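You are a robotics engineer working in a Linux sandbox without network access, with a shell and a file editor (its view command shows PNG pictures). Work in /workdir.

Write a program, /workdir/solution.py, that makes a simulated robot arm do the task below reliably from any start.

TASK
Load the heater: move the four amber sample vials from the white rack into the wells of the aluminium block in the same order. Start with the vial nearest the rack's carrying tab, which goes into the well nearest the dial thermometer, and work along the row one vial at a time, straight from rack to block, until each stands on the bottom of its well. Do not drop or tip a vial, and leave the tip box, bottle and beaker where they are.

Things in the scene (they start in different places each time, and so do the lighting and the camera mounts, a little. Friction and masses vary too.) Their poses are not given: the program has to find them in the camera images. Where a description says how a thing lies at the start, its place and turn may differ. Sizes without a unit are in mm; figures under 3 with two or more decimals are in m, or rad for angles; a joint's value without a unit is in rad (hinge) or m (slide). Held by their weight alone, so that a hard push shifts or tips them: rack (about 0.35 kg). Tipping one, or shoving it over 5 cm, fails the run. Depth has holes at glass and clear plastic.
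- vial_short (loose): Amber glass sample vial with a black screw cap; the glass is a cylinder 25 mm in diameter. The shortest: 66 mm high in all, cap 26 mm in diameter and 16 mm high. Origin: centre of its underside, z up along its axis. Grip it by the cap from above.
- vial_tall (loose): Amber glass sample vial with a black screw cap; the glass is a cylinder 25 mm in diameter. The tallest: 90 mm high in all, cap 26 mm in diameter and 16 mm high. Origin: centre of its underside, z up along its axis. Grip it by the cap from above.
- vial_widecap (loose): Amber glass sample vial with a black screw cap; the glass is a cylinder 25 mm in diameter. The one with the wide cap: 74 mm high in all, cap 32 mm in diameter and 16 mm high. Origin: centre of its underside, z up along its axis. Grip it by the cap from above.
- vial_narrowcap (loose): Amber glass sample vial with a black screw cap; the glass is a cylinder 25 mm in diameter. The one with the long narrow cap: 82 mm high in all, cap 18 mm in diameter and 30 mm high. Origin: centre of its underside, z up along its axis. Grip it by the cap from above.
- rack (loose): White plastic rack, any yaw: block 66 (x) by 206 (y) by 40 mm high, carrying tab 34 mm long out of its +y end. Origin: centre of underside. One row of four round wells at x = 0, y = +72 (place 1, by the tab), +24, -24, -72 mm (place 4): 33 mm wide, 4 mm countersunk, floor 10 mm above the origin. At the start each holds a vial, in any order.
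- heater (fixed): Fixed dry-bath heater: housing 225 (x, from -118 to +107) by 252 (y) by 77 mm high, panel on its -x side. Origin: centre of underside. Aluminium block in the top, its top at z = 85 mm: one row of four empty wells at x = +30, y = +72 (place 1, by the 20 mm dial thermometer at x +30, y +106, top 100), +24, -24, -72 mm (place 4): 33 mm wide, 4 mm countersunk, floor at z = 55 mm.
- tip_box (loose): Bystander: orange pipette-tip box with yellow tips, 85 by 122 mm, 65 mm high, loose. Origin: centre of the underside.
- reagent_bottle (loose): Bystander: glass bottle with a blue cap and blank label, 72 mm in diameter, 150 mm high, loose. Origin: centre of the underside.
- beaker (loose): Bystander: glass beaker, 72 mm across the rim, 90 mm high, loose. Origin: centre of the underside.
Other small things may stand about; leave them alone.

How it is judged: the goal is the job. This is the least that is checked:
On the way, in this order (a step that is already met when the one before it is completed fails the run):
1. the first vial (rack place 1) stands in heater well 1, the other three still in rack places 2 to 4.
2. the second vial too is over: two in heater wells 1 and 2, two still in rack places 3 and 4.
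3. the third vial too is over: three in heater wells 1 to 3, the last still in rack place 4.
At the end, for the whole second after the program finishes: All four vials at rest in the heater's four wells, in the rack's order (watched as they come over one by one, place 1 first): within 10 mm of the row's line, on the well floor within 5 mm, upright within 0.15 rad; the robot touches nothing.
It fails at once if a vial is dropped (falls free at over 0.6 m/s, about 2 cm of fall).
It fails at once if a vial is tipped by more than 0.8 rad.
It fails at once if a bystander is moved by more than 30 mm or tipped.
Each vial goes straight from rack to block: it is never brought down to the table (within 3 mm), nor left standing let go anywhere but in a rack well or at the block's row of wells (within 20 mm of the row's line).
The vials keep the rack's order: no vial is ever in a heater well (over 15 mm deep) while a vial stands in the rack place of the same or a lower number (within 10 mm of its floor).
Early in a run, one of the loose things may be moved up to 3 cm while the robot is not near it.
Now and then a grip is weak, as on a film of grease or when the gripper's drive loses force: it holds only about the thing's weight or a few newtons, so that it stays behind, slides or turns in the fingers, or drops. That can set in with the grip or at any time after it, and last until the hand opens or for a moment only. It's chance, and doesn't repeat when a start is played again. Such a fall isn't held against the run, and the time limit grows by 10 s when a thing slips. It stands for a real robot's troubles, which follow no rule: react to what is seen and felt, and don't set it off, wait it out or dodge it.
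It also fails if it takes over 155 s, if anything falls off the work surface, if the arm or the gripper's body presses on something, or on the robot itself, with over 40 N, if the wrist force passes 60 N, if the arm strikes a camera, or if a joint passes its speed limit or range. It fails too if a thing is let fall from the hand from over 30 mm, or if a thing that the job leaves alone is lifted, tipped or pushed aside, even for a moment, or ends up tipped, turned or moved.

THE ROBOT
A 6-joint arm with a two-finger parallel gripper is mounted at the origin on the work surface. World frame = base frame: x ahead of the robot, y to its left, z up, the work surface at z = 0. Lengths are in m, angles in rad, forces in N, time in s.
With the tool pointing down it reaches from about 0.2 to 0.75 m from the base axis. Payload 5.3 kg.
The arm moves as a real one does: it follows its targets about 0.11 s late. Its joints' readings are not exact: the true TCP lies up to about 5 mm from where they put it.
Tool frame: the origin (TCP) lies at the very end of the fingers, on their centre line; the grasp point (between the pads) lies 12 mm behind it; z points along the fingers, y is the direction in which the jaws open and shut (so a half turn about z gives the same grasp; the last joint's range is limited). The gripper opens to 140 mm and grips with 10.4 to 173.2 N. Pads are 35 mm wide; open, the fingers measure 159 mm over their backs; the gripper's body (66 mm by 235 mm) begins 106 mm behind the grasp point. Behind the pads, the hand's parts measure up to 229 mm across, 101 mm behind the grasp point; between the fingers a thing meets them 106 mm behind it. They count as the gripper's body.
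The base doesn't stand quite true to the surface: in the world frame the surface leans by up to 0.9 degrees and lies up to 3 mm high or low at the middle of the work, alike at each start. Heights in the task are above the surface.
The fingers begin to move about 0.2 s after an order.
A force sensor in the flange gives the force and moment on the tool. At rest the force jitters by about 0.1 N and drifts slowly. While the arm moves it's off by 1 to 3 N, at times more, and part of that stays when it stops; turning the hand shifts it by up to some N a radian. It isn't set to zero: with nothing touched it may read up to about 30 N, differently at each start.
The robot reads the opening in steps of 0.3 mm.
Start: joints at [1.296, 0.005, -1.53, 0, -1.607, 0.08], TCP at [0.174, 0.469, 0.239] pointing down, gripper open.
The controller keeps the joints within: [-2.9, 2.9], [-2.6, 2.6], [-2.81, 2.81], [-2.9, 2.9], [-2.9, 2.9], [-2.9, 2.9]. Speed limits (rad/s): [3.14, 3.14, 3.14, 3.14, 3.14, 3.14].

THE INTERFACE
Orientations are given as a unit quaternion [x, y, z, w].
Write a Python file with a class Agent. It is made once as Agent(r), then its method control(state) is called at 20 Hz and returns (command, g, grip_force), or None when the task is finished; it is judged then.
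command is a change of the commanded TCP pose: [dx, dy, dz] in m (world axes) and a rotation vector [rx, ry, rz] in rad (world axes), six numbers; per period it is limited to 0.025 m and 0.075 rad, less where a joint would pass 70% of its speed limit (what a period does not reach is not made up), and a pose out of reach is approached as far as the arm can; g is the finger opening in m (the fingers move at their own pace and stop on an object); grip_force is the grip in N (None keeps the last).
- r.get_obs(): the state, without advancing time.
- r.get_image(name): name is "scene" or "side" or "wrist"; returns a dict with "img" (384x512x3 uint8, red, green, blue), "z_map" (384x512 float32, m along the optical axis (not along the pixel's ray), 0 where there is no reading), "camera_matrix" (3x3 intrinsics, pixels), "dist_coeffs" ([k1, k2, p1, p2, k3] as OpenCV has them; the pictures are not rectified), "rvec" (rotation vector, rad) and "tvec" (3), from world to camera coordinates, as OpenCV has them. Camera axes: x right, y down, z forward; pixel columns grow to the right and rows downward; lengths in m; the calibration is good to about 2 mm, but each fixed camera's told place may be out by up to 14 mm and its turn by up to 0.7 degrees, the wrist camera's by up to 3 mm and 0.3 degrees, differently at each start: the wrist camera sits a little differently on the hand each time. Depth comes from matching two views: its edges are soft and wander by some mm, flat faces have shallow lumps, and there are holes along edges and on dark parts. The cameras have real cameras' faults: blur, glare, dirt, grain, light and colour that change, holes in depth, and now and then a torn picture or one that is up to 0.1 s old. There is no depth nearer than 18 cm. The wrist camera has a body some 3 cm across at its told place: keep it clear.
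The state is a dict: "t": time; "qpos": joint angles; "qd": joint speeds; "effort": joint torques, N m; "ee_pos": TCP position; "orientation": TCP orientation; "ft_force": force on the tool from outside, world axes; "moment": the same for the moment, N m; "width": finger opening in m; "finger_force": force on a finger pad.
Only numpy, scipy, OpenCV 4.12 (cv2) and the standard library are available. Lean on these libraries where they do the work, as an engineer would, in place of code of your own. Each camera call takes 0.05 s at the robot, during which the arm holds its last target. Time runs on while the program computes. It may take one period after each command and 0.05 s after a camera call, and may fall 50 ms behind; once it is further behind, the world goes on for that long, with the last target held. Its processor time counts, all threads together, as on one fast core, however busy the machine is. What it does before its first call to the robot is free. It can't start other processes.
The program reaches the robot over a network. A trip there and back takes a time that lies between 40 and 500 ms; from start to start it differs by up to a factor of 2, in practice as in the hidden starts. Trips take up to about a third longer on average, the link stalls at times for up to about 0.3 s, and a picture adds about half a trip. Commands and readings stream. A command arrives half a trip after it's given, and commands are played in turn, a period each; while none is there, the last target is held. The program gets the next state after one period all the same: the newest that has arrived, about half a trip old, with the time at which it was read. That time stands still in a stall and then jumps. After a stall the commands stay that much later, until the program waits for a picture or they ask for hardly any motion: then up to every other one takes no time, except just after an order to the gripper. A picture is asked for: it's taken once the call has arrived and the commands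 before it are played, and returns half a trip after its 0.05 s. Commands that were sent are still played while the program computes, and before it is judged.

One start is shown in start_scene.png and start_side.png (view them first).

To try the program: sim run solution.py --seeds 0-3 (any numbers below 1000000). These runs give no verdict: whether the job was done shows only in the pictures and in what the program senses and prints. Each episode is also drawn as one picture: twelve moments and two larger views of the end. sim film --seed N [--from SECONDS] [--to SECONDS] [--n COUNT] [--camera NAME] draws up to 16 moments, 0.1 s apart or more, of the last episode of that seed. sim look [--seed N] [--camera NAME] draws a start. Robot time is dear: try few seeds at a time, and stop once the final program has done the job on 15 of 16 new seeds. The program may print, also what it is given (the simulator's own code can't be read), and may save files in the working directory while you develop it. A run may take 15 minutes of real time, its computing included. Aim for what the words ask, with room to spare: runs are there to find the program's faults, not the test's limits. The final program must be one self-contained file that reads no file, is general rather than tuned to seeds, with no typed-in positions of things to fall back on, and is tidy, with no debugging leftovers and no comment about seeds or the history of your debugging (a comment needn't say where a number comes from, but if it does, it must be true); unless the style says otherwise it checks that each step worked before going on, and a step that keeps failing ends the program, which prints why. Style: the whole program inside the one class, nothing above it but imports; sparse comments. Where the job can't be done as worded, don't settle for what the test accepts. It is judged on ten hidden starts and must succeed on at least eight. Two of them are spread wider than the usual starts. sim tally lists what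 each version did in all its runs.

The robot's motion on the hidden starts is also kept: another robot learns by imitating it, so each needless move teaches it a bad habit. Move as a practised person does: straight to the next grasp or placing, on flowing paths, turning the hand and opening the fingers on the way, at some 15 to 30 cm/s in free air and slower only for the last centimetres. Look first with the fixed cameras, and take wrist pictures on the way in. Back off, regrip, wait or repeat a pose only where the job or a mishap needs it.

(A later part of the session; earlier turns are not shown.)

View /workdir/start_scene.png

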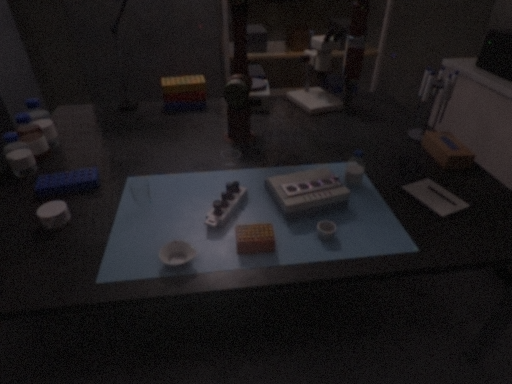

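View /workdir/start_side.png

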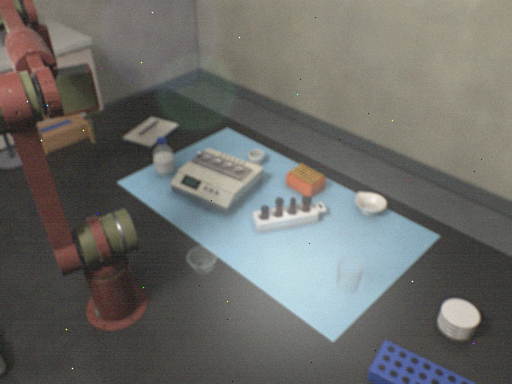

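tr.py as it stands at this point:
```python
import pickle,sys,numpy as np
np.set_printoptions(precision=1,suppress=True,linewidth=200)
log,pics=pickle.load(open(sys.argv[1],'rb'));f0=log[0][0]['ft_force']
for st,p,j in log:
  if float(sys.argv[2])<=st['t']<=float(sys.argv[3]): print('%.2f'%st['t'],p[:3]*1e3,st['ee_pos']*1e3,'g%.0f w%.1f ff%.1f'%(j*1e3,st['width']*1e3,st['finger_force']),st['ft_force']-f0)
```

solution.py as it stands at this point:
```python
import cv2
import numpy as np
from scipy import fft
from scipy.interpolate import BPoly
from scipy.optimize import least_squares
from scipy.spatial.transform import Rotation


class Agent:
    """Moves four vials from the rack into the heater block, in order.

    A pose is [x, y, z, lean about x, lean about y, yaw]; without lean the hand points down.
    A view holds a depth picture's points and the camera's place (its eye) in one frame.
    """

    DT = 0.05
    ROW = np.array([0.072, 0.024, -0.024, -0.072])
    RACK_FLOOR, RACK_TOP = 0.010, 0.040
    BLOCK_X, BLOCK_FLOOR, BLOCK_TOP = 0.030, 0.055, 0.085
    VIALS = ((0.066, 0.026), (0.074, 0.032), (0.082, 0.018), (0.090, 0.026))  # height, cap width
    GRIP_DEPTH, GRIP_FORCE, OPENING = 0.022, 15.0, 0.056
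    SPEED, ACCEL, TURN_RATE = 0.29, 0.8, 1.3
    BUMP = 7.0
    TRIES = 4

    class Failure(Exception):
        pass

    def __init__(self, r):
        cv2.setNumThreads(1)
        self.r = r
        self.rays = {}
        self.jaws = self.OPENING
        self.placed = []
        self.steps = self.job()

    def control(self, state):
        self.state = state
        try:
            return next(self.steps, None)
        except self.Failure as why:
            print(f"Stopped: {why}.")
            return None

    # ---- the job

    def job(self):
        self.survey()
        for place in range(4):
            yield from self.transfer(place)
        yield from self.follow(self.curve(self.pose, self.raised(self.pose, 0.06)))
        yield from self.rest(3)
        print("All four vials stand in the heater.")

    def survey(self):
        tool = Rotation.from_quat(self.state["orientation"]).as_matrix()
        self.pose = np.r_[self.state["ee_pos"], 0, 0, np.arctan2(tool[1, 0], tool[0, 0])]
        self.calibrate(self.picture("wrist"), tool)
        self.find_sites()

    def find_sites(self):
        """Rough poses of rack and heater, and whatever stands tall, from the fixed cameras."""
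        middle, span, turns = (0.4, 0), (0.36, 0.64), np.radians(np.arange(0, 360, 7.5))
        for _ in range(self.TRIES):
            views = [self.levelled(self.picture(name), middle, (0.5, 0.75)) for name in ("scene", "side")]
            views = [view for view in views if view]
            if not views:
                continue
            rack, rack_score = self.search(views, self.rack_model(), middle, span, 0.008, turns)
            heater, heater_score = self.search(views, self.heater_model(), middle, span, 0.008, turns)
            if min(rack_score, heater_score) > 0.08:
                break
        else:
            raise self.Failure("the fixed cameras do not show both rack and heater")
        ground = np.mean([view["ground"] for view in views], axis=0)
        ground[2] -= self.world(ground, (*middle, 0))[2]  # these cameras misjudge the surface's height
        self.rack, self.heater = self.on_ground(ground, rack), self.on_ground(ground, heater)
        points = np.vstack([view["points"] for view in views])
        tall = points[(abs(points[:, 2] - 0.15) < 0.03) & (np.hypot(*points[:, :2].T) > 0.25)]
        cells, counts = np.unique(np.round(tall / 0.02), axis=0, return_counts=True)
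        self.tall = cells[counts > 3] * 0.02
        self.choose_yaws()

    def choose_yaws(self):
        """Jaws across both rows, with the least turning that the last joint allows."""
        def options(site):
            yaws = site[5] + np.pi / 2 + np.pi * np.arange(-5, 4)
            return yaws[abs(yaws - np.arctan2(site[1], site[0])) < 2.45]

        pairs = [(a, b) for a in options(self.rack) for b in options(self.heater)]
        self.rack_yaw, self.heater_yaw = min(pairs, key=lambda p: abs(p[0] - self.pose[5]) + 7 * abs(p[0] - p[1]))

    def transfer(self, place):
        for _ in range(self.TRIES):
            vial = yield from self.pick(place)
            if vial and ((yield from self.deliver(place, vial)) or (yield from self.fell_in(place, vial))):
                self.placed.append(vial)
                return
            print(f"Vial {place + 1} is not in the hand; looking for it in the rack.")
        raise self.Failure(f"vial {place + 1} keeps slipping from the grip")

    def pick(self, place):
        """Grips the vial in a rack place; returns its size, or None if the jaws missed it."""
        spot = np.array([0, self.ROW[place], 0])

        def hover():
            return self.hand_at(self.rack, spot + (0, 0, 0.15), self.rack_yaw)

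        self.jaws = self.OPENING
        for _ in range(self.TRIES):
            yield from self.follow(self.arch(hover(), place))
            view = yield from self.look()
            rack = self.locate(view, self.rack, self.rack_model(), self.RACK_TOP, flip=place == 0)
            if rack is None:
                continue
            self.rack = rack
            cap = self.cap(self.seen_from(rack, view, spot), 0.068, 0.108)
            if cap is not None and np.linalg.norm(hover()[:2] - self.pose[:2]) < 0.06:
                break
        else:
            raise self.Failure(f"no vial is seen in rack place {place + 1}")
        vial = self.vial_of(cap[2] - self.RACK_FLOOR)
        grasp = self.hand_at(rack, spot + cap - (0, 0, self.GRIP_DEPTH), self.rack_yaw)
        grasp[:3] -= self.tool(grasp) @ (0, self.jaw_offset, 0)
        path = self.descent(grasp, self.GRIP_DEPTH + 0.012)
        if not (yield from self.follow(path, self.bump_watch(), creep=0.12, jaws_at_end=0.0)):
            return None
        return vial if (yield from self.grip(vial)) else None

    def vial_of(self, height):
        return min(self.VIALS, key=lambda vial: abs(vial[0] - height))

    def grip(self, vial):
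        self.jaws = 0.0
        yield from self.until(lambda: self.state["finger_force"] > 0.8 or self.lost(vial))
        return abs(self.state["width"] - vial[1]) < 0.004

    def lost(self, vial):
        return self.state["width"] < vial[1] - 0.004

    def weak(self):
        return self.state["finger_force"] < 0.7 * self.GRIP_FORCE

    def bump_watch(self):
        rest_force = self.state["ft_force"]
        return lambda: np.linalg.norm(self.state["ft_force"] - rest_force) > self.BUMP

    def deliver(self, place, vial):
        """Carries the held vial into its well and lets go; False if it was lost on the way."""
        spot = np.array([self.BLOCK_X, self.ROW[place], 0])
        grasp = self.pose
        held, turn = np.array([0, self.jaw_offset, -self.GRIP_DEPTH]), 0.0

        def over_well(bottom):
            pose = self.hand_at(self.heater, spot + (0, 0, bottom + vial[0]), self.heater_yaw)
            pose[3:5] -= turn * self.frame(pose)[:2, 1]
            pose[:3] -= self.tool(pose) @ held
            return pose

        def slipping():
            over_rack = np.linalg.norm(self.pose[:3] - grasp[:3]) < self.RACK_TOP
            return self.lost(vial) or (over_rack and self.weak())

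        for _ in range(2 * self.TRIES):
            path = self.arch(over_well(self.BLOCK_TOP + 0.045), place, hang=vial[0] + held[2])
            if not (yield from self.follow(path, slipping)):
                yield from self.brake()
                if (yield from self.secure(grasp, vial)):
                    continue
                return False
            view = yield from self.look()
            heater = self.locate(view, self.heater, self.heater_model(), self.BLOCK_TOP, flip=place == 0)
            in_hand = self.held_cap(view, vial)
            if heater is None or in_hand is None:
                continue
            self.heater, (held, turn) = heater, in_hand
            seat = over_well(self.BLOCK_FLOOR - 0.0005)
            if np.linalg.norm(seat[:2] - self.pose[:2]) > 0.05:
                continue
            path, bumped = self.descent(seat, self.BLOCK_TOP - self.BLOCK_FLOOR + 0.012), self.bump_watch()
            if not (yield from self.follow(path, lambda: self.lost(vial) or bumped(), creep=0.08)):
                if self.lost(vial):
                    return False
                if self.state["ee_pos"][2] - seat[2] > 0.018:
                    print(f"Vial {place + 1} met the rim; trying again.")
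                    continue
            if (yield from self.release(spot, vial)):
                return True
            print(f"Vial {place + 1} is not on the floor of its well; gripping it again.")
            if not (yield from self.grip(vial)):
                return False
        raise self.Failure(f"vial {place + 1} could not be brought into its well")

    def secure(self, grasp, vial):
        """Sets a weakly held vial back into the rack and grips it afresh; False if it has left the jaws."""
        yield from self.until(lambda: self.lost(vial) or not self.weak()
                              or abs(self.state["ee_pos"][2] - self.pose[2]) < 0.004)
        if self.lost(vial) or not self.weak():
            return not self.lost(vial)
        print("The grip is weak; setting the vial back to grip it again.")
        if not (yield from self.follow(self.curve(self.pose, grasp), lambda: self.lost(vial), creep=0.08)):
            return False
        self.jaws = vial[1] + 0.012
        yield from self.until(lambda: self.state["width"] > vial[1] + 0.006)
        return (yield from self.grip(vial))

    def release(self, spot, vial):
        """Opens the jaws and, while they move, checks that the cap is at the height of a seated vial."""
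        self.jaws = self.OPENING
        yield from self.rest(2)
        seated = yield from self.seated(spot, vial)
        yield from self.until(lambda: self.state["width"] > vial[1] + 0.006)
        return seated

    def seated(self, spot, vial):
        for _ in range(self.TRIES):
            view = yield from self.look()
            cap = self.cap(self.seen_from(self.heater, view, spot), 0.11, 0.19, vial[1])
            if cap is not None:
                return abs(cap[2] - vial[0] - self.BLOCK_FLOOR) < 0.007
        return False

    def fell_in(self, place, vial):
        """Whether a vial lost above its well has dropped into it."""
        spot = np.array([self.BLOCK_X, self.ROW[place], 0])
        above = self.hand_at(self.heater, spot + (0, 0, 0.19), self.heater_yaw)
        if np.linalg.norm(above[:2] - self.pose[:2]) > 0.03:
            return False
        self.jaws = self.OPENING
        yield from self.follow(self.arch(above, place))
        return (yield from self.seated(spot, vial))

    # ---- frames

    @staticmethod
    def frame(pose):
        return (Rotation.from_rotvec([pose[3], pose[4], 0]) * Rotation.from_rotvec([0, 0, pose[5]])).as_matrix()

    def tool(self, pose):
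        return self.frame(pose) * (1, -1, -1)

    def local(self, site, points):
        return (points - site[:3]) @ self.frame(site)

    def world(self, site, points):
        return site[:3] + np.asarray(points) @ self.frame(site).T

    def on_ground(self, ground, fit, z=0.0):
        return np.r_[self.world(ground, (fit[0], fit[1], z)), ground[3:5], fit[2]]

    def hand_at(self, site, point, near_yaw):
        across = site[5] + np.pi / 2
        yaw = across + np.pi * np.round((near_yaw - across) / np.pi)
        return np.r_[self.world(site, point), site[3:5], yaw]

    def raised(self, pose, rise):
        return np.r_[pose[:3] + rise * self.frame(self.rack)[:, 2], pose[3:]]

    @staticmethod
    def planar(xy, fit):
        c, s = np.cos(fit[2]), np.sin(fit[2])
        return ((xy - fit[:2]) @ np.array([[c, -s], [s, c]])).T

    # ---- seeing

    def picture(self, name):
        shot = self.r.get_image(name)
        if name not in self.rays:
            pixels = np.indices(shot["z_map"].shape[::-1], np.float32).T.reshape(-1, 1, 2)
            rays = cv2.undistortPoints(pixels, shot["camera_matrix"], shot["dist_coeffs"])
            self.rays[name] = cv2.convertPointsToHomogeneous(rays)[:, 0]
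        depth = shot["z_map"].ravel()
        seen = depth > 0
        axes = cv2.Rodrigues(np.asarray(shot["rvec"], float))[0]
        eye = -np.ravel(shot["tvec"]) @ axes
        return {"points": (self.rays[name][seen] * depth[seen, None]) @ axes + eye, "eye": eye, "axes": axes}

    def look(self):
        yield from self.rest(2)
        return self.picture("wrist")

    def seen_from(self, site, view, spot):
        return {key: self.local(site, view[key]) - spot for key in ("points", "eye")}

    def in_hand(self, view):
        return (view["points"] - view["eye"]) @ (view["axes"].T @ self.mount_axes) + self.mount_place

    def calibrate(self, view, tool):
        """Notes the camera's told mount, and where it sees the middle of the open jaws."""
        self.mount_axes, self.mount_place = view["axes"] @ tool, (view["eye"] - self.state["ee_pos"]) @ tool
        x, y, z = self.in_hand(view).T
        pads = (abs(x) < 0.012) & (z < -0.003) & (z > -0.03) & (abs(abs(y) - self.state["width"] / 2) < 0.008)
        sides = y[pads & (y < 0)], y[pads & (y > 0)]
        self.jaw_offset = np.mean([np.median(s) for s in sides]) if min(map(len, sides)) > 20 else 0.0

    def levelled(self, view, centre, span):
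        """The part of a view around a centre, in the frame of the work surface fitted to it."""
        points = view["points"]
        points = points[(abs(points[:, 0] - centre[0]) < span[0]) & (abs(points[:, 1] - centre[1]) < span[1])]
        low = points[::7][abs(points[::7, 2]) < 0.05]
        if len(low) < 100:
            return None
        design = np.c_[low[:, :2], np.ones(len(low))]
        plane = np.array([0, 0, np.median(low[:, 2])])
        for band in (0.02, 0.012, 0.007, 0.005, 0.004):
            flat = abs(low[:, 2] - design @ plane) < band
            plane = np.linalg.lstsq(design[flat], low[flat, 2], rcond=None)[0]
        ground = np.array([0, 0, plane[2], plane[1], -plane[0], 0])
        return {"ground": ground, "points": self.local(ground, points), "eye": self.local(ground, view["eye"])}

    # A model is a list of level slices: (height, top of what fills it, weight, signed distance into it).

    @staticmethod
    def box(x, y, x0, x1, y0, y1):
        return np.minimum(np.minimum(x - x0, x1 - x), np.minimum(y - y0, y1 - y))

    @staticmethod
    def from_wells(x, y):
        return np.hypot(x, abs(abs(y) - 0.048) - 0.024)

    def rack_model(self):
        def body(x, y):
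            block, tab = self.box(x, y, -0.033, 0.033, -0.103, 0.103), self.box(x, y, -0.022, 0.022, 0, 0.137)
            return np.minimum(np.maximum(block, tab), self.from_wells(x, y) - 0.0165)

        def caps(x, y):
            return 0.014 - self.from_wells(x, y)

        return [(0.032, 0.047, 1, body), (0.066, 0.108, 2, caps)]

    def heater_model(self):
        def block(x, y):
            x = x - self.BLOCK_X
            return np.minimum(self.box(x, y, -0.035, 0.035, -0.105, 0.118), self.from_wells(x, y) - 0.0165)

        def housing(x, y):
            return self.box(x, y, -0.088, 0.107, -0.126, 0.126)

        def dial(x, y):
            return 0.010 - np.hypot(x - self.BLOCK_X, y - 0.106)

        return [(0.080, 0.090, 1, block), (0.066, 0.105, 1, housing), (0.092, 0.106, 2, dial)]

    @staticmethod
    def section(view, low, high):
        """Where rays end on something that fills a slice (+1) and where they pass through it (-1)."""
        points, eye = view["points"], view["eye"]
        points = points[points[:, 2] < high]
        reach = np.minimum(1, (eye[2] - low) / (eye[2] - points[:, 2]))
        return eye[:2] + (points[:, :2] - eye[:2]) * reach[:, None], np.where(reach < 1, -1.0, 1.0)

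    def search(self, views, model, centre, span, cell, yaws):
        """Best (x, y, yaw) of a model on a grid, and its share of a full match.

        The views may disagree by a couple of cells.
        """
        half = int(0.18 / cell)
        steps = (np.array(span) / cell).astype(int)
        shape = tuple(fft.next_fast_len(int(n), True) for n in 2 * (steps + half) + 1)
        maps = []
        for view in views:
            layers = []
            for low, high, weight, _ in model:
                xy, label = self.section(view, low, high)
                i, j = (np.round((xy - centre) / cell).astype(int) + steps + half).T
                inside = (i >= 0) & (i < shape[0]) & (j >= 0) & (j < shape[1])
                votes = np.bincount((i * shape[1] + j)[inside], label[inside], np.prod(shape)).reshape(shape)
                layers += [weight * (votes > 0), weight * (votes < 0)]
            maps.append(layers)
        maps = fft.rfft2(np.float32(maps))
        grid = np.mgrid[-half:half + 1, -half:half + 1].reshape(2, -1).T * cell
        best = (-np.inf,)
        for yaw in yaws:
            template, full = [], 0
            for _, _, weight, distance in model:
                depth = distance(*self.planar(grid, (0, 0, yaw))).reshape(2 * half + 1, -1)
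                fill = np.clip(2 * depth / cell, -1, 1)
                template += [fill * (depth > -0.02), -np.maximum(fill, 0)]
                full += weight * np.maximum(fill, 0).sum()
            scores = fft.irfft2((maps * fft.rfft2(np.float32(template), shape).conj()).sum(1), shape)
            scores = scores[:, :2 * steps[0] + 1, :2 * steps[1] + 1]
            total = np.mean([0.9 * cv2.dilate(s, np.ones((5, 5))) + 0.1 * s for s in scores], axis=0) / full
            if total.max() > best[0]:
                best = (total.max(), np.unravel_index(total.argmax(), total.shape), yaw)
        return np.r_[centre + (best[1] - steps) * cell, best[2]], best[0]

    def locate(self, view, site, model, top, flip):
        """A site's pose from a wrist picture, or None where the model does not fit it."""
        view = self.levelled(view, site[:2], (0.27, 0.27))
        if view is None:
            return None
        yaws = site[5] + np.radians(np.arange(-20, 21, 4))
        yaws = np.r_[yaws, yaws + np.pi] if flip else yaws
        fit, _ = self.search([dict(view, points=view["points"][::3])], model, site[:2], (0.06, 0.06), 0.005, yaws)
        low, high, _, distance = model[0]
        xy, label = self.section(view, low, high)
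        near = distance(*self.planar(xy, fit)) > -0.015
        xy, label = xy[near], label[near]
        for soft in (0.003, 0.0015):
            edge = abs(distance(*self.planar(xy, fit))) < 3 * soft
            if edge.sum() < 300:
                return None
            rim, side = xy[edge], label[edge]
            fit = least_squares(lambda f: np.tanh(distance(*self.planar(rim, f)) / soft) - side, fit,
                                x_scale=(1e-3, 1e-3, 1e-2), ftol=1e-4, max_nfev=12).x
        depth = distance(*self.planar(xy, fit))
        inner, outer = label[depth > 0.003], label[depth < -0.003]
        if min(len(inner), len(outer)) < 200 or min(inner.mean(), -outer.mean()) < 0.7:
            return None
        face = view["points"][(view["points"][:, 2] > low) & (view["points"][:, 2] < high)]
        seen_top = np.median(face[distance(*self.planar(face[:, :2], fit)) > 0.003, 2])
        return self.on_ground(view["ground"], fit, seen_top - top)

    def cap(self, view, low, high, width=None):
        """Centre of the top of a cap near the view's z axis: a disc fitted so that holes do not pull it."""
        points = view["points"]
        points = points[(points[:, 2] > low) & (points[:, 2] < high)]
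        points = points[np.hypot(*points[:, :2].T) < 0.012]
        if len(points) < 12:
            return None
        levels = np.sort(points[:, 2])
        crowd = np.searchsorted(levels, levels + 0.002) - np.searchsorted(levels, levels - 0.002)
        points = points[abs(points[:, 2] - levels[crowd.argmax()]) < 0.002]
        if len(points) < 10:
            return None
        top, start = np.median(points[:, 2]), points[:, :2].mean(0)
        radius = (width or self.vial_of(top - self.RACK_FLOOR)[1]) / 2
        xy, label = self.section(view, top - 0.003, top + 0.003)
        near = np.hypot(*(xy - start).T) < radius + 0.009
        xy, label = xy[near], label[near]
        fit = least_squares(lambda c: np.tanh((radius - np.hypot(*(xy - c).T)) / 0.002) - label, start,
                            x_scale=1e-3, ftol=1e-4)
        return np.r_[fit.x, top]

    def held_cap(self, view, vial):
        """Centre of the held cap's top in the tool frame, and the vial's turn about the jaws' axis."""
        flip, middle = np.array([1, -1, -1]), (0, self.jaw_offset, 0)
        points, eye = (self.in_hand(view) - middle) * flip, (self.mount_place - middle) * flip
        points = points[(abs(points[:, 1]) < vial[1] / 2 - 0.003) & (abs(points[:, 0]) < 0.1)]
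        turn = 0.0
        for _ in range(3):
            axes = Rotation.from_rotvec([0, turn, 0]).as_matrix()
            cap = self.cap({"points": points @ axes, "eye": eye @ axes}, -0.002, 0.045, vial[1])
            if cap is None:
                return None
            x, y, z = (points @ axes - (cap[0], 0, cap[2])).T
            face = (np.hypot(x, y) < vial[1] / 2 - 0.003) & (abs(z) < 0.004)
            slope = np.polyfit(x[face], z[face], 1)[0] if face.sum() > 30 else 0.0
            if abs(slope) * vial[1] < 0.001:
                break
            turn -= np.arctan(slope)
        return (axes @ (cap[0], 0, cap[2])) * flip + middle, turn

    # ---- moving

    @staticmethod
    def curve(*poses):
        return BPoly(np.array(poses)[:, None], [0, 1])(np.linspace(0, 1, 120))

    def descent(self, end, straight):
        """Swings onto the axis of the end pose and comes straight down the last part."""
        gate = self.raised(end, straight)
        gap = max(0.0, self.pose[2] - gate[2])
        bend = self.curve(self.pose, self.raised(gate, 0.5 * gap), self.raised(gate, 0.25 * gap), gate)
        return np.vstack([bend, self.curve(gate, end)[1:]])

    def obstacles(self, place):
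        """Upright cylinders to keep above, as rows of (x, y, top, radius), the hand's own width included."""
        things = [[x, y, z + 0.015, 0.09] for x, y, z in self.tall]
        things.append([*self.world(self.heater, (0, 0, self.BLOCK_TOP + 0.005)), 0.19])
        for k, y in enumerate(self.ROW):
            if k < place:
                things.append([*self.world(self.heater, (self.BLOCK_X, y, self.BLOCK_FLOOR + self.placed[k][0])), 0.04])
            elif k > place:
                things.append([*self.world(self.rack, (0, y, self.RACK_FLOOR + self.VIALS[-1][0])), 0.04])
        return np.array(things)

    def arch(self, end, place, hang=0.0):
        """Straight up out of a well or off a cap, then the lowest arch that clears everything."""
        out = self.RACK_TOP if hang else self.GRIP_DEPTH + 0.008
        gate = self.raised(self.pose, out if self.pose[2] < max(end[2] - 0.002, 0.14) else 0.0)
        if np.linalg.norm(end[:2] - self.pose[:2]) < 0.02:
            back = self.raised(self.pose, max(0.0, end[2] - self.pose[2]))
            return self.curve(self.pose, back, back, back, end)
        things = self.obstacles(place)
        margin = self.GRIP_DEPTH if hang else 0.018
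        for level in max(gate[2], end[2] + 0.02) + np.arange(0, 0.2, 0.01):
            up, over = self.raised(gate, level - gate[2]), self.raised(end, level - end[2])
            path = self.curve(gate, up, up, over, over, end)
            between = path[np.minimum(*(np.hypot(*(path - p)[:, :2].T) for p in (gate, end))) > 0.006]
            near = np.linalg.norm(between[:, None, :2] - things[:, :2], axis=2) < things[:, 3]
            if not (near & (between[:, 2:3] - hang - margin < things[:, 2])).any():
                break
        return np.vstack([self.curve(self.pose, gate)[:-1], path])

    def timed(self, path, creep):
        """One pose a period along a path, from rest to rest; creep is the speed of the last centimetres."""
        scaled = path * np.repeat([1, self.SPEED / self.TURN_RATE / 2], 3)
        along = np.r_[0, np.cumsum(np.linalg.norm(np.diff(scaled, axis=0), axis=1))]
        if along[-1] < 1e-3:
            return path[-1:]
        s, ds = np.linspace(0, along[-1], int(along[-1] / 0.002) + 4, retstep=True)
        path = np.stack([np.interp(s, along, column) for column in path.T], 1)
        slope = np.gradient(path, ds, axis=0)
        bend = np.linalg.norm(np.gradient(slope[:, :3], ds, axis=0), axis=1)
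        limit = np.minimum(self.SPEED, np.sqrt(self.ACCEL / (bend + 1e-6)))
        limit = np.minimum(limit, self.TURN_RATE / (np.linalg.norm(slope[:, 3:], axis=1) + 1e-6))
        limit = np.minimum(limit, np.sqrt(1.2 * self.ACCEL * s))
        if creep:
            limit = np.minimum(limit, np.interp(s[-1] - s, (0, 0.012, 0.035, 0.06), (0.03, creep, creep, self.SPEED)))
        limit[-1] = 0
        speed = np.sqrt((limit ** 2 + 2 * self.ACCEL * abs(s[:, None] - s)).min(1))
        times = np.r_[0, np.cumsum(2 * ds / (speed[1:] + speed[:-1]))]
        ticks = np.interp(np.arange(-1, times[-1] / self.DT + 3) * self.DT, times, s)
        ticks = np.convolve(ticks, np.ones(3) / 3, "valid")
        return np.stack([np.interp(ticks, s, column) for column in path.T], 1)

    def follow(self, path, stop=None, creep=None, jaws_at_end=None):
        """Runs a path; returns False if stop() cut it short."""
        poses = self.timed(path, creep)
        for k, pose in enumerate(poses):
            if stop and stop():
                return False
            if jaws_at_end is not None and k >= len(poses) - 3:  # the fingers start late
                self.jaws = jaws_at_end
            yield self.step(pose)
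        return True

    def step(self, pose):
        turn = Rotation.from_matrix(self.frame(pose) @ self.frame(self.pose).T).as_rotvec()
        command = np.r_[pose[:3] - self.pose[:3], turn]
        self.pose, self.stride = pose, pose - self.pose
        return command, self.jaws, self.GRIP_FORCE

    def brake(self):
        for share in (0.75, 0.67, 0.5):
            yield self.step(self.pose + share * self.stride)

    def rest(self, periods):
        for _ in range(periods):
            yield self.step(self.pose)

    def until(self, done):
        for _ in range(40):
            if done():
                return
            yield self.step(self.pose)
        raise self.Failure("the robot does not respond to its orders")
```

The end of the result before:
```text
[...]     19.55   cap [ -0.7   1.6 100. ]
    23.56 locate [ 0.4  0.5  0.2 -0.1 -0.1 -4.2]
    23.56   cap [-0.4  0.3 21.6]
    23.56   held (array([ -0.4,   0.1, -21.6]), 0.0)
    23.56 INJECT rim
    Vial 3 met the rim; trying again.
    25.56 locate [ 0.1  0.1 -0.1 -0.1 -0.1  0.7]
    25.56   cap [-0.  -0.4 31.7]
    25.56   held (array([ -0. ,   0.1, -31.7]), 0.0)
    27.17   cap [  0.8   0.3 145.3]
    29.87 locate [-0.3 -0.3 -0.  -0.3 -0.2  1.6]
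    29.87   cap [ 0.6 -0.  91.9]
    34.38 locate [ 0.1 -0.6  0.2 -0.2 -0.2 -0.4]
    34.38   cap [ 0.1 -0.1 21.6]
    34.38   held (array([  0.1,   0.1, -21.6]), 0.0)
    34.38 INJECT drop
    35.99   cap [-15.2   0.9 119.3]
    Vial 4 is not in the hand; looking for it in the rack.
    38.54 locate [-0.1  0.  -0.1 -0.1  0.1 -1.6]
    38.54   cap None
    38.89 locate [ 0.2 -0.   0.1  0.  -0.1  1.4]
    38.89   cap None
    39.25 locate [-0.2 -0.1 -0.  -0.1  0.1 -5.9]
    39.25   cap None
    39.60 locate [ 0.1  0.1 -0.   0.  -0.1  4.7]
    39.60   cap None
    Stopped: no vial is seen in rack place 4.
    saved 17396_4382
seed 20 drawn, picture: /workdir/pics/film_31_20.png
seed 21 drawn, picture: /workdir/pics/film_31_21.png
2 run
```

```bash
cd /workdir; sim film --seed 21 --from 34.6 --to 36.2 --n 16 --camera wrist; python3 tr.py data/r17396_4382.pkl 34.3 36.4;  python3 tr.py data/r17396_7139.pkl 34.6 36.4 | cut -c1-6,48-
```

```text
picture: /workdir/pics/part_0_21.png
34.33 [ 554.6 -241.9  183.7] [ 555.6 -240.3  191.7] g0 w17.8 ff15.0 [ 1.  -0.3 -3.8]
34.38 [ 554.6 -241.9  183.3] [ 555.4 -240.5  188.2] g0 w17.8 ff15.0 [-0.2 -0.8 -2.7]
34.65 [ 554.6 -241.9  182.5] [ 555.1 -241.3  184.8] g0 w17.8 ff15.0 [ 0.7  0.3 -0.5]
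34.69 [ 554.6 -242.   180.7] [ 555.1 -241.4  184.7] g0 w17.8 ff15.0 [ 0.3  0.4 -0.2]
34.74 [ 554.7 -242.   177.9] [ 555.  -241.4  184.6] g0 w17.8 ff15.0 [ 0.4  0.3 -0. ]
34.79 [ 554.7 -242.1  173.7] [ 555.  -241.5  184.4] g0 w17.8 ff15.0 [0.4 0.6 0.4]
34.84 [ 554.8 -242.2  168.3] [ 555.  -241.5  183.9] g0 w17.8 ff15.0 [0.3 0.5 0.3]
34.89 [ 554.8 -242.2  161.7] [ 555.  -241.6  182.9] g0 w17.8 ff15.0 [-0.6 -0.2  0.7]
34.94 [ 554.8 -242.1  154.8] [ 555.  -241.6  181.3] g0 w24.1 ff0.0 [-0.4 -0.3  1.6]
34.99 [ 554.8 -242.   148.5] [ 555.1 -241.7  178.8] g0 w33.8 ff0.0 [-0.4  0.6  1.9]
35.04 [ 554.8 -241.9  143.4] [ 555.2 -241.8  174.9] g0 w37.9 ff0.0 [0.3 0.4 1.5]
35.09 [ 554.8 -241.8  139.1] [ 555.2 -241.8  169.8] g0 w34.5 ff0.0 [-0.1 -0.5  1.5]
35.14 [ 554.8 -241.8  135.1] [ 555.2 -241.8  163.6] g0 w23.5 ff0.0 [-0.7 -1.1  0.7]
35.19 [ 554.8 -241.8  135.5] [ 555.  -241.8  156.9] g56 w10.1 ff0.0 [-0.2  1.1  0.8]
35.24 [ 554.8 -241.8  136.3] [ 554.8 -241.7  150.5] g56 w3.7 ff0.0 [0.2 0.1 0. ]
35.29 [ 554.8 -241.8  138.1] [ 554.6 -241.6  145. ] g56 w1.3 ff0.0 [ 0.3  0.2 -0.3]
35.34 [ 554.8 -241.9  141. ] [ 554.6 -241.6  140.3] g56 w0.3 ff0.0 [-0.5  0.6 -1.3]
35.39 [ 554.8 -241.9  145.1] [ 554.4 -241.6  137.1] g56 w0.3 ff0.0 [ 0.7  1.1 -2.3]
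35.44 [ 554.8 -242.   150.5] [ 554.4 -241.6  136. ] g56 w0.3 ff0.0 [-0.2  0.5 -1.1]
35.49 [ 554.8 -242.1  157.1] [ 554.4 -241.6  136. ] g56 w0.3 ff0.0 [0.1 1.1 0.7]
35.54 [ 554.8 -242.3  164.5] [ 554.4 -241.6  136. ] g56 w5.4 ff0.0 [0.3 0.5 1. ]
35.59 [ 554.8 -242.4  171.6] [ 554.7 -241.7  136.7] g56 w16.8 ff0.0 [ 0.7  0.7 -1.3]
35.64 [ 554.8 -242.5  177.4] [ 554.4 -241.6  139.8] g56 w30.5 ff0.0 [-0.1  1.  -1.3]
35.70 [ 554.8 -242.5  181.2] [ 554.1 -241.4  145.3] g56 w46.6 ff0.0 [-1.1  0.7 -0.8]
35.74 [ 554.8 -242.5  183.1] [ 554.1 -241.4  150.3] g56 w52.3 ff0.0 [ 0.5  1.4 -1.1]
35.79 [ 554.8 -242.5  183.7] [ 554.2 -241.5  157.1] g56 w54.6 ff0.0 [ 0.7  0.  -1.6]
35.84 [ 554.8 -242.5  183.9] [ 554.6 -241.6  164.6] g56 w55.6 ff0.0 [ 0.8 -0.8 -0.6]
35.89 [ 554.8 -242.5  183.9] [ 555.1 -241.8  171.5] g56 w55.9 ff0.0 [ 0.4 -0.9  1.2]
35.94 [ 554.8 -242.5  183.9] [ 555.4 -241.9  176.8] g56 w55.9 ff0.0 [-0.2 -1.1  1.7]
35.99 [ 554.8 -242.1  183.9] [ 555.5 -241.9  180.2] g56 w55.9 ff0.0 [-0.3 -0.8  1. ]
36.24 [ 554.8 -241.3  183.9] [ 555.  -241.7  183.6] g56 w55.9 ff0.0 [ 0.   0.1 -0.1]
36.28 [ 554.9 -239.5  183.9] [ 555.  -241.7  183.7] g56 w55.9 ff0.0 [ 0.   0.5 -0.1]
36.35 [ 555.1 -236.8  183.9] [ 555.  -241.7  183.9] g56 w55.9 ff0.0 [-0.1  0.4 -0.2]
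36.40 [ 555.4 -232.7  183.9] [ 555.  -241.7  184. ] g56 w55.9 ff0.0 [-0.3  0.3  0.1]
34.62 0 w17.4 ff15.0 [-4.  -1.4 -0.3]
34.98 0 w17.4 ff15.0 [-3.1 -2.3 -0.7]
35.02 0 w17.4 ff15.0 [-2.6 -1.7 -0.6]
35.08 0 w17.4 ff15.0 [-3.  -2.  -0.2]
35.12 0 w17.4 ff15.0 [-3.  -1.9  0.1]
35.17 0 w17.4 ff15.0 [-3.  -2.5  0.4]
35.23 0 w18.8 ff0.0 [-3.4 -2.4  1.4]
35.27 0 w27.5 ff0.0 [-2.4 -2.1  2.2]
35.33 0 w35.8 ff0.0 [-2.7 -1.7  1.5]
35.38 0 w38.2 ff0.0 [-3.4 -2.7  0.7]
35.42 0 w31.2 ff0.0 [-2.4 -1.5  0.1]
35.48 0 w19.1 ff0.0 [-3.1 -0.5  0.4]
35.52 56 w8.7 ff0.0 [-3.9 -0.5 -0.4]
35.58 56 w2.3 ff0.0 [-3.8 -0.1 -0.9]
35.62 56 w1.0 ff0.0 [-2.8 -0.1 -1. ]
35.67 56 w0.3 ff0.0 [-1.8 -0.7 -2. ]
35.73 56 w0.3 ff0.0 [-2.3 -2.  -2.3]
35.77 56 w0.3 ff0.0 [-2.7 -1.5 -0.4]
35.83 56 w1.0 ff0.0 [-3.  -1.8 -0.5]
35.88 56 w8.7 ff0.0 [-4.  -2.  -1.4]
35.92 56 w21.1 ff0.0 [-2.5 -1.1 -1.5]
35.98 56 w35.5 ff0.0 [-3.1 -1.3 -0.9]
36.02 56 w48.2 ff0.0 [-4.1 -1.  -1.8]
36.08 56 w53.3 ff0.0 [-3.3 -1.8 -2.4]
36.12 56 w54.9 ff0.0 [-3.9 -1.9 -1. ]
36.17 56 w55.6 ff0.0 [-2.5 -1.7  1.4]
36.23 56 w55.9 ff0.0 [-2.1 -1.2  1.7]
36.27 56 w55.9 ff0.0 [-2.  -1.9  2.2]
36.32 56 w55.9 ff0.0 [-2.2 -0.8  1.5]
```

View /workdir/pics/part_0_21.png

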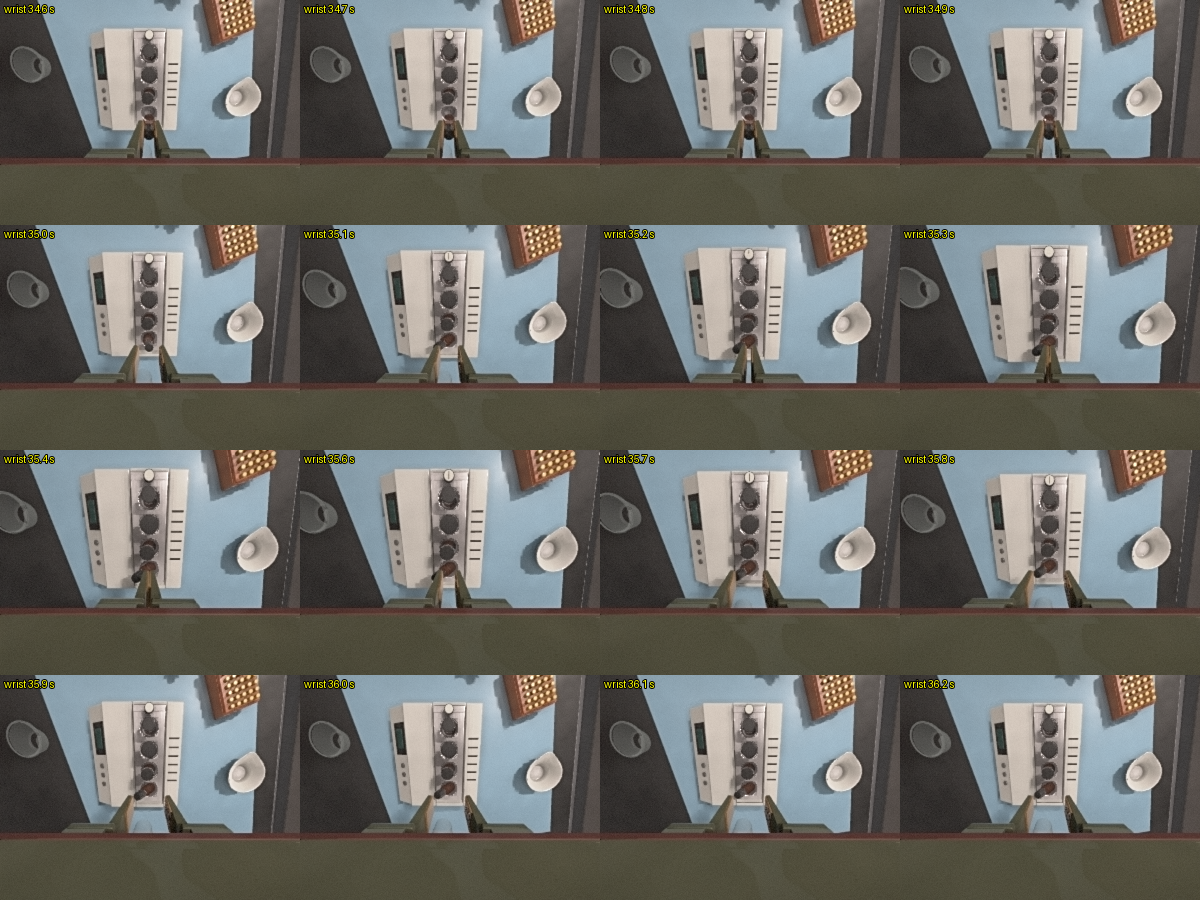

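```bash
cd /workdir; cat > t6.py <<'E'
import pickle,sys,numpy as np
from solution import Agent
class R:
    def __init__(s,p):s.p=iter(p)
    def get_image(s,n):return next(s.p)[2]
print(np.unique(np.zeros((0,3)),axis=0,return_counts=True))
for f in sys.argv[1:]:
    log,pics=pickle.load(open(f,'rb'));q=np.array([l[0]['qpos'] for l in log]);P=np.array([l[0]['ee_pos'] for l in log]);r=np.hypot(P[:,0],P[:,1]);i=q[:,2].argmax()
    a=Agent(R(pics));a.state=log[0][0];a.survey();n=[];m=[];pl=0
    for p in pics[3:]:
        v=a.picture('wrist');w=p[3]['width'];z=p[4][2]
        if w<.05:
            Q=a.in_hand(v);n.append(int(((np.hypot(Q[:,0],Q[:,1])<.007)&(abs(Q[:,2]+.02)<.008)).sum()))
    print(f,'q3max %.2f at r %.3f z %.3f rmax %.3f zmax %.3f q6 %.2f..%.2f'%(q[i,2],r[i],P[i,2],r.max(),P[60:,2].max(),q[:,5].min(),q[:,5].max()),'bright %.0f'%pics[3][2]['img'][:260].mean(),min(n),max(n))
E
OMP_NUM_THREADS=1 python3 t6.py old/r*
```

```text
(array([], shape=(0, 3), dtype=float64), array([], dtype=int64))
old/r16090_3477.pkl q3max -1.19 at r 0.627 z 0.213 rmax 0.635 zmax 0.247 q6 -2.01..0.08 bright 131 148 190
old/r16105_844.pkl q3max -1.19 at r 0.628 z 0.217 rmax 0.635 zmax 0.241 q6 -1.63..0.08 bright 54 97 179
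old/r16254_263.pkl q3max -1.28 at r 0.599 z 0.218 rmax 0.608 zmax 0.240 q6 -1.85..0.08 bright 95 150 171
old/r16256_1300.pkl q3max -1.21 at r 0.646 z 0.179 rmax 0.655 zmax 0.217 q6 -1.05..0.08 bright 59 61 151
old/r16259_3064.pkl q3max -1.37 at r 0.600 z 0.174 rmax 0.600 zmax 0.201 q6 -2.49..0.08 bright 74 92 167
old/r16275_7822.pkl q3max -1.08 at r 0.672 z 0.192 rmax 0.691 zmax 0.223 q6 -1.90..0.08 bright 123 115 150
old/r16326_1815.pkl q3max -1.04 at r 0.699 z 0.157 rmax 0.709 zmax 0.228 q6 -0.29..2.00 bright 68 118 154
old/r16329_3157.pkl q3max -0.98 at r 0.699 z 0.193 rmax 0.706 zmax 0.244 q6 -1.84..0.08 bright 108 141 166
old/r16728_5022.pkl q3max -1.36 at r 0.572 z 0.221 rmax 0.588 zmax 0.238 q6 -1.76..0.08 bright 116 118 154
old/r16732_3269.pkl q3max -1.21 at r 0.639 z 0.189 rmax 0.653 zmax 0.214 q6 -0.42..1.84 bright 115 149 158
old/r16734_2299.pkl q3max -1.22 at r 0.631 z 0.196 rmax 0.637 zmax 0.247 q6 -2.21..0.08 bright 102 132 156
old/r16736_215.pkl q3max -1.18 at r 0.631 z 0.218 rmax 0.659 zmax 0.253 q6 -1.89..0.35 bright 89 130 155
old/r16832_2979.pkl q3max -1.28 at r 0.622 z 0.182 rmax 0.640 zmax 0.221 q6 0.03..2.28 bright 51 108 151
old/r16833_1898.pkl q3max -1.20 at r 0.645 z 0.189 rmax 0.658 zmax 0.219 q6 -1.03..0.08 bright 119 147 154
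old/r16852_4170.pkl q3max -1.26 at r 0.623 z 0.193 rmax 0.641 zmax 0.216 q6 -1.43..0.08 bright 96 112 153
old/r16878_1268.pkl q3max -1.20 at r 0.618 z 0.226 rmax 0.628 zmax 0.259 q6 -1.90..0.08 bright 126 150 165
old/r16978_3803.pkl q3max -1.32 at r 0.606 z 0.200 rmax 0.619 zmax 0.220 q6 -1.48..0.08 bright 99 145 153
old/r16999_8251.pkl q3max -1.14 at r 0.658 z 0.199 rmax 0.676 zmax 0.243 q6 -2.02..0.08 bright 57 97 150
```

```bash
cd /workdir; sed -i 's/0.022, 15.0, 0.056/0.022, 15.0, 0.050/; s/< 2.45\]/< 2.35]/' solution.py
python3 - <<'E'
s=open('inj.txt').read()
s=s.replace("if s.jaws>0: s.fake=None","if s.jaws>0 and s.n>4: s.fake=None").replace("if s.jaws==0 and k==3","if False and k==3").replace("if s.jaws==0 and k==2","if False and k==2")
open('inj.txt','w').write(s)
E
mv data/r* old/; cat solution.py dbg.txt inj.txt > dev.py; sim run dev.py --seeds 22 | grep -v -e ' cap ' -e locate;  python3 tr.py data/r*.pkl 4.5 9.5 | awk 'NR%3==0'; cat solution.py | sed -n 1,215p; awk 'length>120' solution.py
```

```text
seed 22: ran (41.34 s, 0.13 s of it while the program computed)
  peaks (forces smoothed over 0.04 s; joint_speed as a share of its limit): {'wrist_N': 3.92, 'joint_speed': 0.35}
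  printed:
    0.00 INJECT rack0
    0.00 INJECT weak
    The grip is weak; setting the vial back to grip it again.
    10.97   held (array([  0.2,   0.3, -21.6]), 0.0)
    12.91 INJECT rack1
    15.65 INJECT tilt
    19.94   held (array([ -4.2,   0.3, -21.2]), np.float64(-0.133))
    28.62   held (array([ -0.6,   0.3, -21.9]), 0.0)
    37.17   held (array([ -1.1,   0.3, -21.7]), 0.0)
    All four vials stand in the heater.
    saved 17633_2657
seed 22 drawn, picture: /workdir/pics/film_32_22.png
1 run
4.62 [ 437.1 -179.   138.6] [ 426.3 -173.5  147.3] g50 w49.9 ff0.0 [0.4 2.9 0.4]
4.69 [ 452.5 -186.6  123.9] [ 426.7 -173.6  146.2] g50 w49.9 ff0.0 [0.4 2.7 1.1]
4.69 [ 461.6 -190.9  102.3] [ 426.7 -173.6  146.2] g50 w49.9 ff0.0 [0.4 2.7 1.1]
5.08 [ 461.7 -190.7   83.5] [ 436.1 -178.3  137.5] g50 w49.9 ff0.0 [-1.1  3.5  1.2]
5.22 [ 461.7 -190.5   68.1] [ 447.9 -183.9  129.3] g50 w49.9 ff0.0 [0.8 3.2 0.5]
5.38 [ 461.7 -190.4   63. ] [ 462.2 -190.8  109.9] g0 w49.9 ff0.0 [2.6 1.2 1.7]
5.53 [ 461.7 -190.4   62.7] [ 464.8 -191.8   92. ] g0 w49.9 ff0.0 [1.3 3.  1. ]
5.67 [ 461.7 -190.4   62.7] [ 463.1 -191.3   74.8] g0 w49.9 ff0.0 [-0.2  3.8 -1. ]
5.83 [ 461.7 -190.4   62.7] [ 462.2 -190.6   64.9] g0 w49.9 ff0.0 [ 1.   2.5 -0.8]
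5.97 [ 461.7 -190.4   62.7] [ 462.1 -190.5   63.5] g0 w29.1 ff0.0 [0.5 2.9 0. ]
6.13 [ 461.7 -190.4   65.7] [ 462.1 -190.5   63.4] g0 w17.4 ff15.0 [0.7 2.6 0.7]
6.28 [ 461.7 -190.5   72.1] [ 462.  -190.5   63.4] g0 w17.4 ff6.0 [0.6 2.5 2.2]
6.42 [ 461.7 -190.6   72.8] [ 462.  -190.5   63.4] g0 w17.4 ff6.0 [0.7 2.4 2.5]
6.58 [ 461.7 -190.6   72.8] [ 461.8 -190.4   63.4] g0 w17.4 ff6.0 [2.5 2.1 0.9]
6.72 [ 461.7 -190.6   72.8] [ 459.2 -189.5   65.9] g0 w17.4 ff6.0 [ 0.5  3.1 -0.8]
6.88 [ 461.7 -190.5   72.5] [ 460.4 -189.9   69.4] g0 w17.4 ff6.0 [ 0.9  2.5 -1. ]
7.03 [ 461.7 -190.5   67.8] [ 461.2 -190.2   71.6] g0 w17.4 ff6.0 [ 0.9  2.9 -0.5]
7.17 [ 461.7 -190.4   63.1] [ 461.6 -190.3   72.3] g0 w17.4 ff6.0 [ 0.5  2.8 -1. ]
7.33 [ 461.7 -190.4   62.7] [ 462.3 -190.5   72.2] g30 w17.4 ff6.0 [0.3 3.5 0.8]
7.48 [ 461.7 -190.4   62.7] [ 464.  -190.8   69.1] g30 w17.4 ff15.0 [ 0.2  2.7 -1.2]
7.62 [ 461.7 -190.4   62.7] [ 463.3 -190.3   66.7] g30 w17.4 ff15.0 [ 0.2  2.7 -0.6]
7.78 [ 461.7 -190.4   62.7] [ 462.6 -190.    64.7] g0 w28.5 ff0.0 [0.5 3.2 0.3]
7.92 [ 461.7 -190.4   62.7] [ 462.2 -189.9   63.7] g0 w29.8 ff0.0 [0.3 3.  0.3]
8.07 [ 461.7 -190.4   62.7] [ 462.  -189.8   63.3] g0 w29.5 ff0.0 [0.1 3.1 0.7]
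8.22 [ 461.7 -190.4   63.9] [ 462.  -189.8   63.2] g0 w17.4 ff15.0 [0.3 3.  0.8]
8.38 [ 461.7 -190.5   72.7] [ 462.  -189.8   63.1] g0 w17.4 ff15.0 [0.2 2.9 1. ]
8.53 [ 461.7 -190.8   92.5] [ 462.  -189.8   63.1] g0 w17.4 ff15.0 [0.2 3.  0.9]
8.68 [ 461.7 -191.   123.1] [ 459.3 -188.9   67.3] g0 w17.4 ff15.0 [ 0.3  5.3 -2.8]
8.82 [ 462.7 -184.8  156.3] [ 460.4 -189.2   89.4] g0 w17.4 ff15.0 [ 2.4  1.3 -1. ]
8.98 [ 466.2 -163.5  178.9] [ 461.5 -189.3  122.6] g0 w17.4 ff15.0 [ 4.   0.4 -1.5]
9.12 [ 472.3 -125.9  193.3] [ 463.1 -183.1  153.1] g0 w17.4 ff15.0 [0.8 0.8 1.7]
9.28 [478.9 -84.5 201. ] [ 466.7 -161.5  175.9] g0 w17.4 ff15.0 [0.4 1.1 0.6]
9.43 [485.7 -42.6 205.4] [ 472.8 -124.9  190.3] g0 w17.4 ff15.0 [1.3 1.1 1.4]
import cv2
import numpy as np
from scipy import fft
from scipy.interpolate import BPoly
from scipy.optimize import least_squares
from scipy.spatial.transform import Rotation


class Agent:
    """Moves four vials from the rack into the heater block, in order.

    A pose is [x, y, z, lean about x, lean about y, yaw]; without lean the hand points down.
    A view holds a depth picture's points and the camera's place (its eye) in one frame.
    """

    DT = 0.05
    ROW = np.array([0.072, 0.024, -0.024, -0.072])
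    RACK_FLOOR, RACK_TOP = 0.010, 0.040
    BLOCK_X, BLOCK_FLOOR, BLOCK_TOP = 0.030, 0.055, 0.085
    VIALS = ((0.066, 0.026), (0.074, 0.032), (0.082, 0.018), (0.090, 0.026))  # height, cap width
    GRIP_DEPTH, GRIP_FORCE, OPENING = 0.022, 15.0, 0.050
    SPEED, ACCEL, TURN_RATE = 0.29, 0.8, 1.3
    BUMP = 7.0
    TRIES = 4

    class Failure(Exception):
        pass

    def __init__(self, r):
        cv2.setNumThreads(1)
        self.r = r
        self.rays = {}
        self.jaws = self.OPENING
        self.placed = []
        self.steps = self.job()

    def control(self, state):
        self.state = state
        try:
            return next(self.steps, None)
        except self.Failure as why:
            print(f"Stopped: {why}.")
            return None

    # ---- the job

    def job(self):
        self.survey()
        for place in range(4):
            yield from self.transfer(place)
        yield from self.follow(self.curve(self.pose, self.raised(self.pose, 0.06)))
        yield from self.rest(3)
        print("All four vials stand in the heater.")

    def survey(self):
        tool = Rotation.from_quat(self.state["orientation"]).as_matrix()
        self.pose = np.r_[self.state["ee_pos"], 0, 0, np.arctan2(tool[1, 0], tool[0, 0])]
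        self.calibrate(self.picture("wrist"), tool)
        self.find_sites()

    def find_sites(self):
        """Rough poses of rack and heater, and whatever stands tall, from the fixed cameras."""
        middle, span, turns = (0.4, 0), (0.36, 0.64), np.radians(np.arange(0, 360, 7.5))
        for _ in range(self.TRIES):
            views = [self.levelled(self.picture(name), middle, (0.5, 0.75)) for name in ("scene", "side")]
            views = [view for view in views if view]
            if not views:
                continue
            rack, rack_score = self.search(views, self.rack_model(), middle, span, 0.008, turns)
            heater, heater_score = self.search(views, self.heater_model(), middle, span, 0.008, turns)
            if min(rack_score, heater_score) > 0.08:
                break
        else:
            raise self.Failure("the fixed cameras do not show both rack and heater")
        ground = np.mean([view["ground"] for view in views], axis=0)
        ground[2] -= self.world(ground, (*middle, 0))[2]  # these cameras misjudge the surface's height
        self.rack, self.heater = self.on_ground(ground, rack), self.on_ground(ground, heater)
        points = np.vstack([view["points"] for view in views])
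        tall = points[(abs(points[:, 2] - 0.15) < 0.03) & (np.hypot(*points[:, :2].T) > 0.25)]
        cells, counts = np.unique(np.round(tall / 0.02), axis=0, return_counts=True)
        self.tall = cells[counts > 3] * 0.02
        self.choose_yaws()

    def choose_yaws(self):
        """Jaws across both rows, with the least turning that the last joint allows."""
        def options(site):
            yaws = site[5] + np.pi / 2 + np.pi * np.arange(-5, 4)
            return yaws[abs(yaws - np.arctan2(site[1], site[0])) < 2.35]

        pairs = [(a, b) for a in options(self.rack) for b in options(self.heater)]
        self.rack_yaw, self.heater_yaw = min(pairs, key=lambda p: abs(p[0] - self.pose[5]) + 7 * abs(p[0] - p[1]))

    def transfer(self, place):
        for _ in range(self.TRIES):
            vial = yield from self.pick(place)
            if vial and ((yield from self.deliver(place, vial)) or (yield from self.fell_in(place, vial))):
                self.placed.append(vial)
                return
            print(f"Vial {place + 1} is not in the hand; looking for it in the rack.")
        raise self.Failure(f"vial {place + 1} keeps slipping from the grip")

    def pick(self, place):
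        """Grips the vial in a rack place; returns its size, or None if the jaws missed it."""
        spot = np.array([0, self.ROW[place], 0])

        def hover():
            return self.hand_at(self.rack, spot + (0, 0, 0.15), self.rack_yaw)

        self.jaws = self.OPENING
        for _ in range(self.TRIES):
            yield from self.follow(self.arch(hover(), place))
            view = yield from self.look()
            rack = self.locate(view, self.rack, self.rack_model(), self.RACK_TOP, flip=place == 0)
            if rack is None:
                continue
            self.rack = rack
            cap = self.cap(self.seen_from(rack, view, spot), 0.068, 0.108)
            if cap is not None and np.linalg.norm(hover()[:2] - self.pose[:2]) < 0.06:
                break
        else:
            raise self.Failure(f"no vial is seen in rack place {place + 1}")
        vial = self.vial_of(cap[2] - self.RACK_FLOOR)
        grasp = self.hand_at(rack, spot + cap - (0, 0, self.GRIP_DEPTH), self.rack_yaw)
        grasp[:3] -= self.tool(grasp) @ (0, self.jaw_offset, 0)
        path = self.descent(grasp, self.GRIP_DEPTH + 0.012)
        if not (yield from self.follow(path, self.bump_watch(), creep=0.12, jaws_at_end=0.0)):
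            return None
        return vial if (yield from self.grip(vial)) else None

    def vial_of(self, height):
        return min(self.VIALS, key=lambda vial: abs(vial[0] - height))

    def grip(self, vial):
        self.jaws = 0.0
        yield from self.until(lambda: self.state["finger_force"] > 0.8 or self.lost(vial))
        return abs(self.state["width"] - vial[1]) < 0.004

    def lost(self, vial):
        return self.state["width"] < vial[1] - 0.004

    def weak(self):
        return self.state["finger_force"] < 0.7 * self.GRIP_FORCE

    def bump_watch(self):
        rest_force = self.state["ft_force"]
        return lambda: np.linalg.norm(self.state["ft_force"] - rest_force) > self.BUMP

    def deliver(self, place, vial):
        """Carries the held vial into its well and lets go; False if it was lost on the way."""
        spot = np.array([self.BLOCK_X, self.ROW[place], 0])
        grasp = self.pose
        held, turn = np.array([0, self.jaw_offset, -self.GRIP_DEPTH]), 0.0

        def over_well(bottom):
            pose = self.hand_at(self.heater, spot + (0, 0, bottom + vial[0]), self.heater_yaw)
            pose[3:5] -= turn * self.frame(pose)[:2, 1]
            pose[:3] -= self.tool(pose) @ held
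            return pose

        def slipping():
            over_rack = np.linalg.norm(self.pose[:3] - grasp[:3]) < self.RACK_TOP
            return self.lost(vial) or (over_rack and self.weak())

        for _ in range(2 * self.TRIES):
            path = self.arch(over_well(self.BLOCK_TOP + 0.045), place, hang=vial[0] + held[2])
            if not (yield from self.follow(path, slipping)):
                yield from self.brake()
                if (yield from self.secure(grasp, vial)):
                    continue
                return False
            view = yield from self.look()
            heater = self.locate(view, self.heater, self.heater_model(), self.BLOCK_TOP, flip=place == 0)
            in_hand = self.held_cap(view, vial)
            if heater is None or in_hand is None:
                continue
            self.heater, (held, turn) = heater, in_hand
            seat = over_well(self.BLOCK_FLOOR - 0.0005)
            if np.linalg.norm(seat[:2] - self.pose[:2]) > 0.05:
                continue
            path, bumped = self.descent(seat, self.BLOCK_TOP - self.BLOCK_FLOOR + 0.012), self.bump_watch()
            if not (yield from self.follow(path, lambda: self.lost(vial) or bumped(), creep=0.08)):
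                if self.lost(vial):
                    return False
                if self.state["ee_pos"][2] - seat[2] > 0.018:
                    print(f"Vial {place + 1} met the rim; trying again.")
                    continue
            if (yield from self.release(spot, vial)):
                return True
            print(f"Vial {place + 1} is not on the floor of its well; gripping it again.")
            if not (yield from self.grip(vial)):
                return False
        raise self.Failure(f"vial {place + 1} could not be brought into its well")

    def secure(self, grasp, vial):
        """Sets a weakly held vial back into the rack and grips it afresh; False if it has left the jaws."""
        yield from self.until(lambda: self.lost(vial) or not self.weak()
                              or abs(self.state["ee_pos"][2] - self.pose[2]) < 0.004)
        if self.lost(vial) or not self.weak():
            return not self.lost(vial)
        print("The grip is weak; setting the vial back to grip it again.")
        if not (yield from self.follow(self.curve(self.pose, grasp), lambda: self.lost(vial), creep=0.08)):
            return False
        self.jaws = vial[1] + 0.012
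        yield from self.until(lambda: self.state["width"] > vial[1] + 0.006)
        return (yield from self.grip(vial))

    def release(self, spot, vial):
        """Opens the jaws and, while they move, checks that the cap is at the height of a seated vial."""
        self.jaws = self.OPENING
        yield from self.rest(2)
        seated = yield from self.seated(spot, vial)
        yield from self.until(lambda: self.state["width"] > vial[1] + 0.006)
        return seated

    def seated(self, spot, vial):
```

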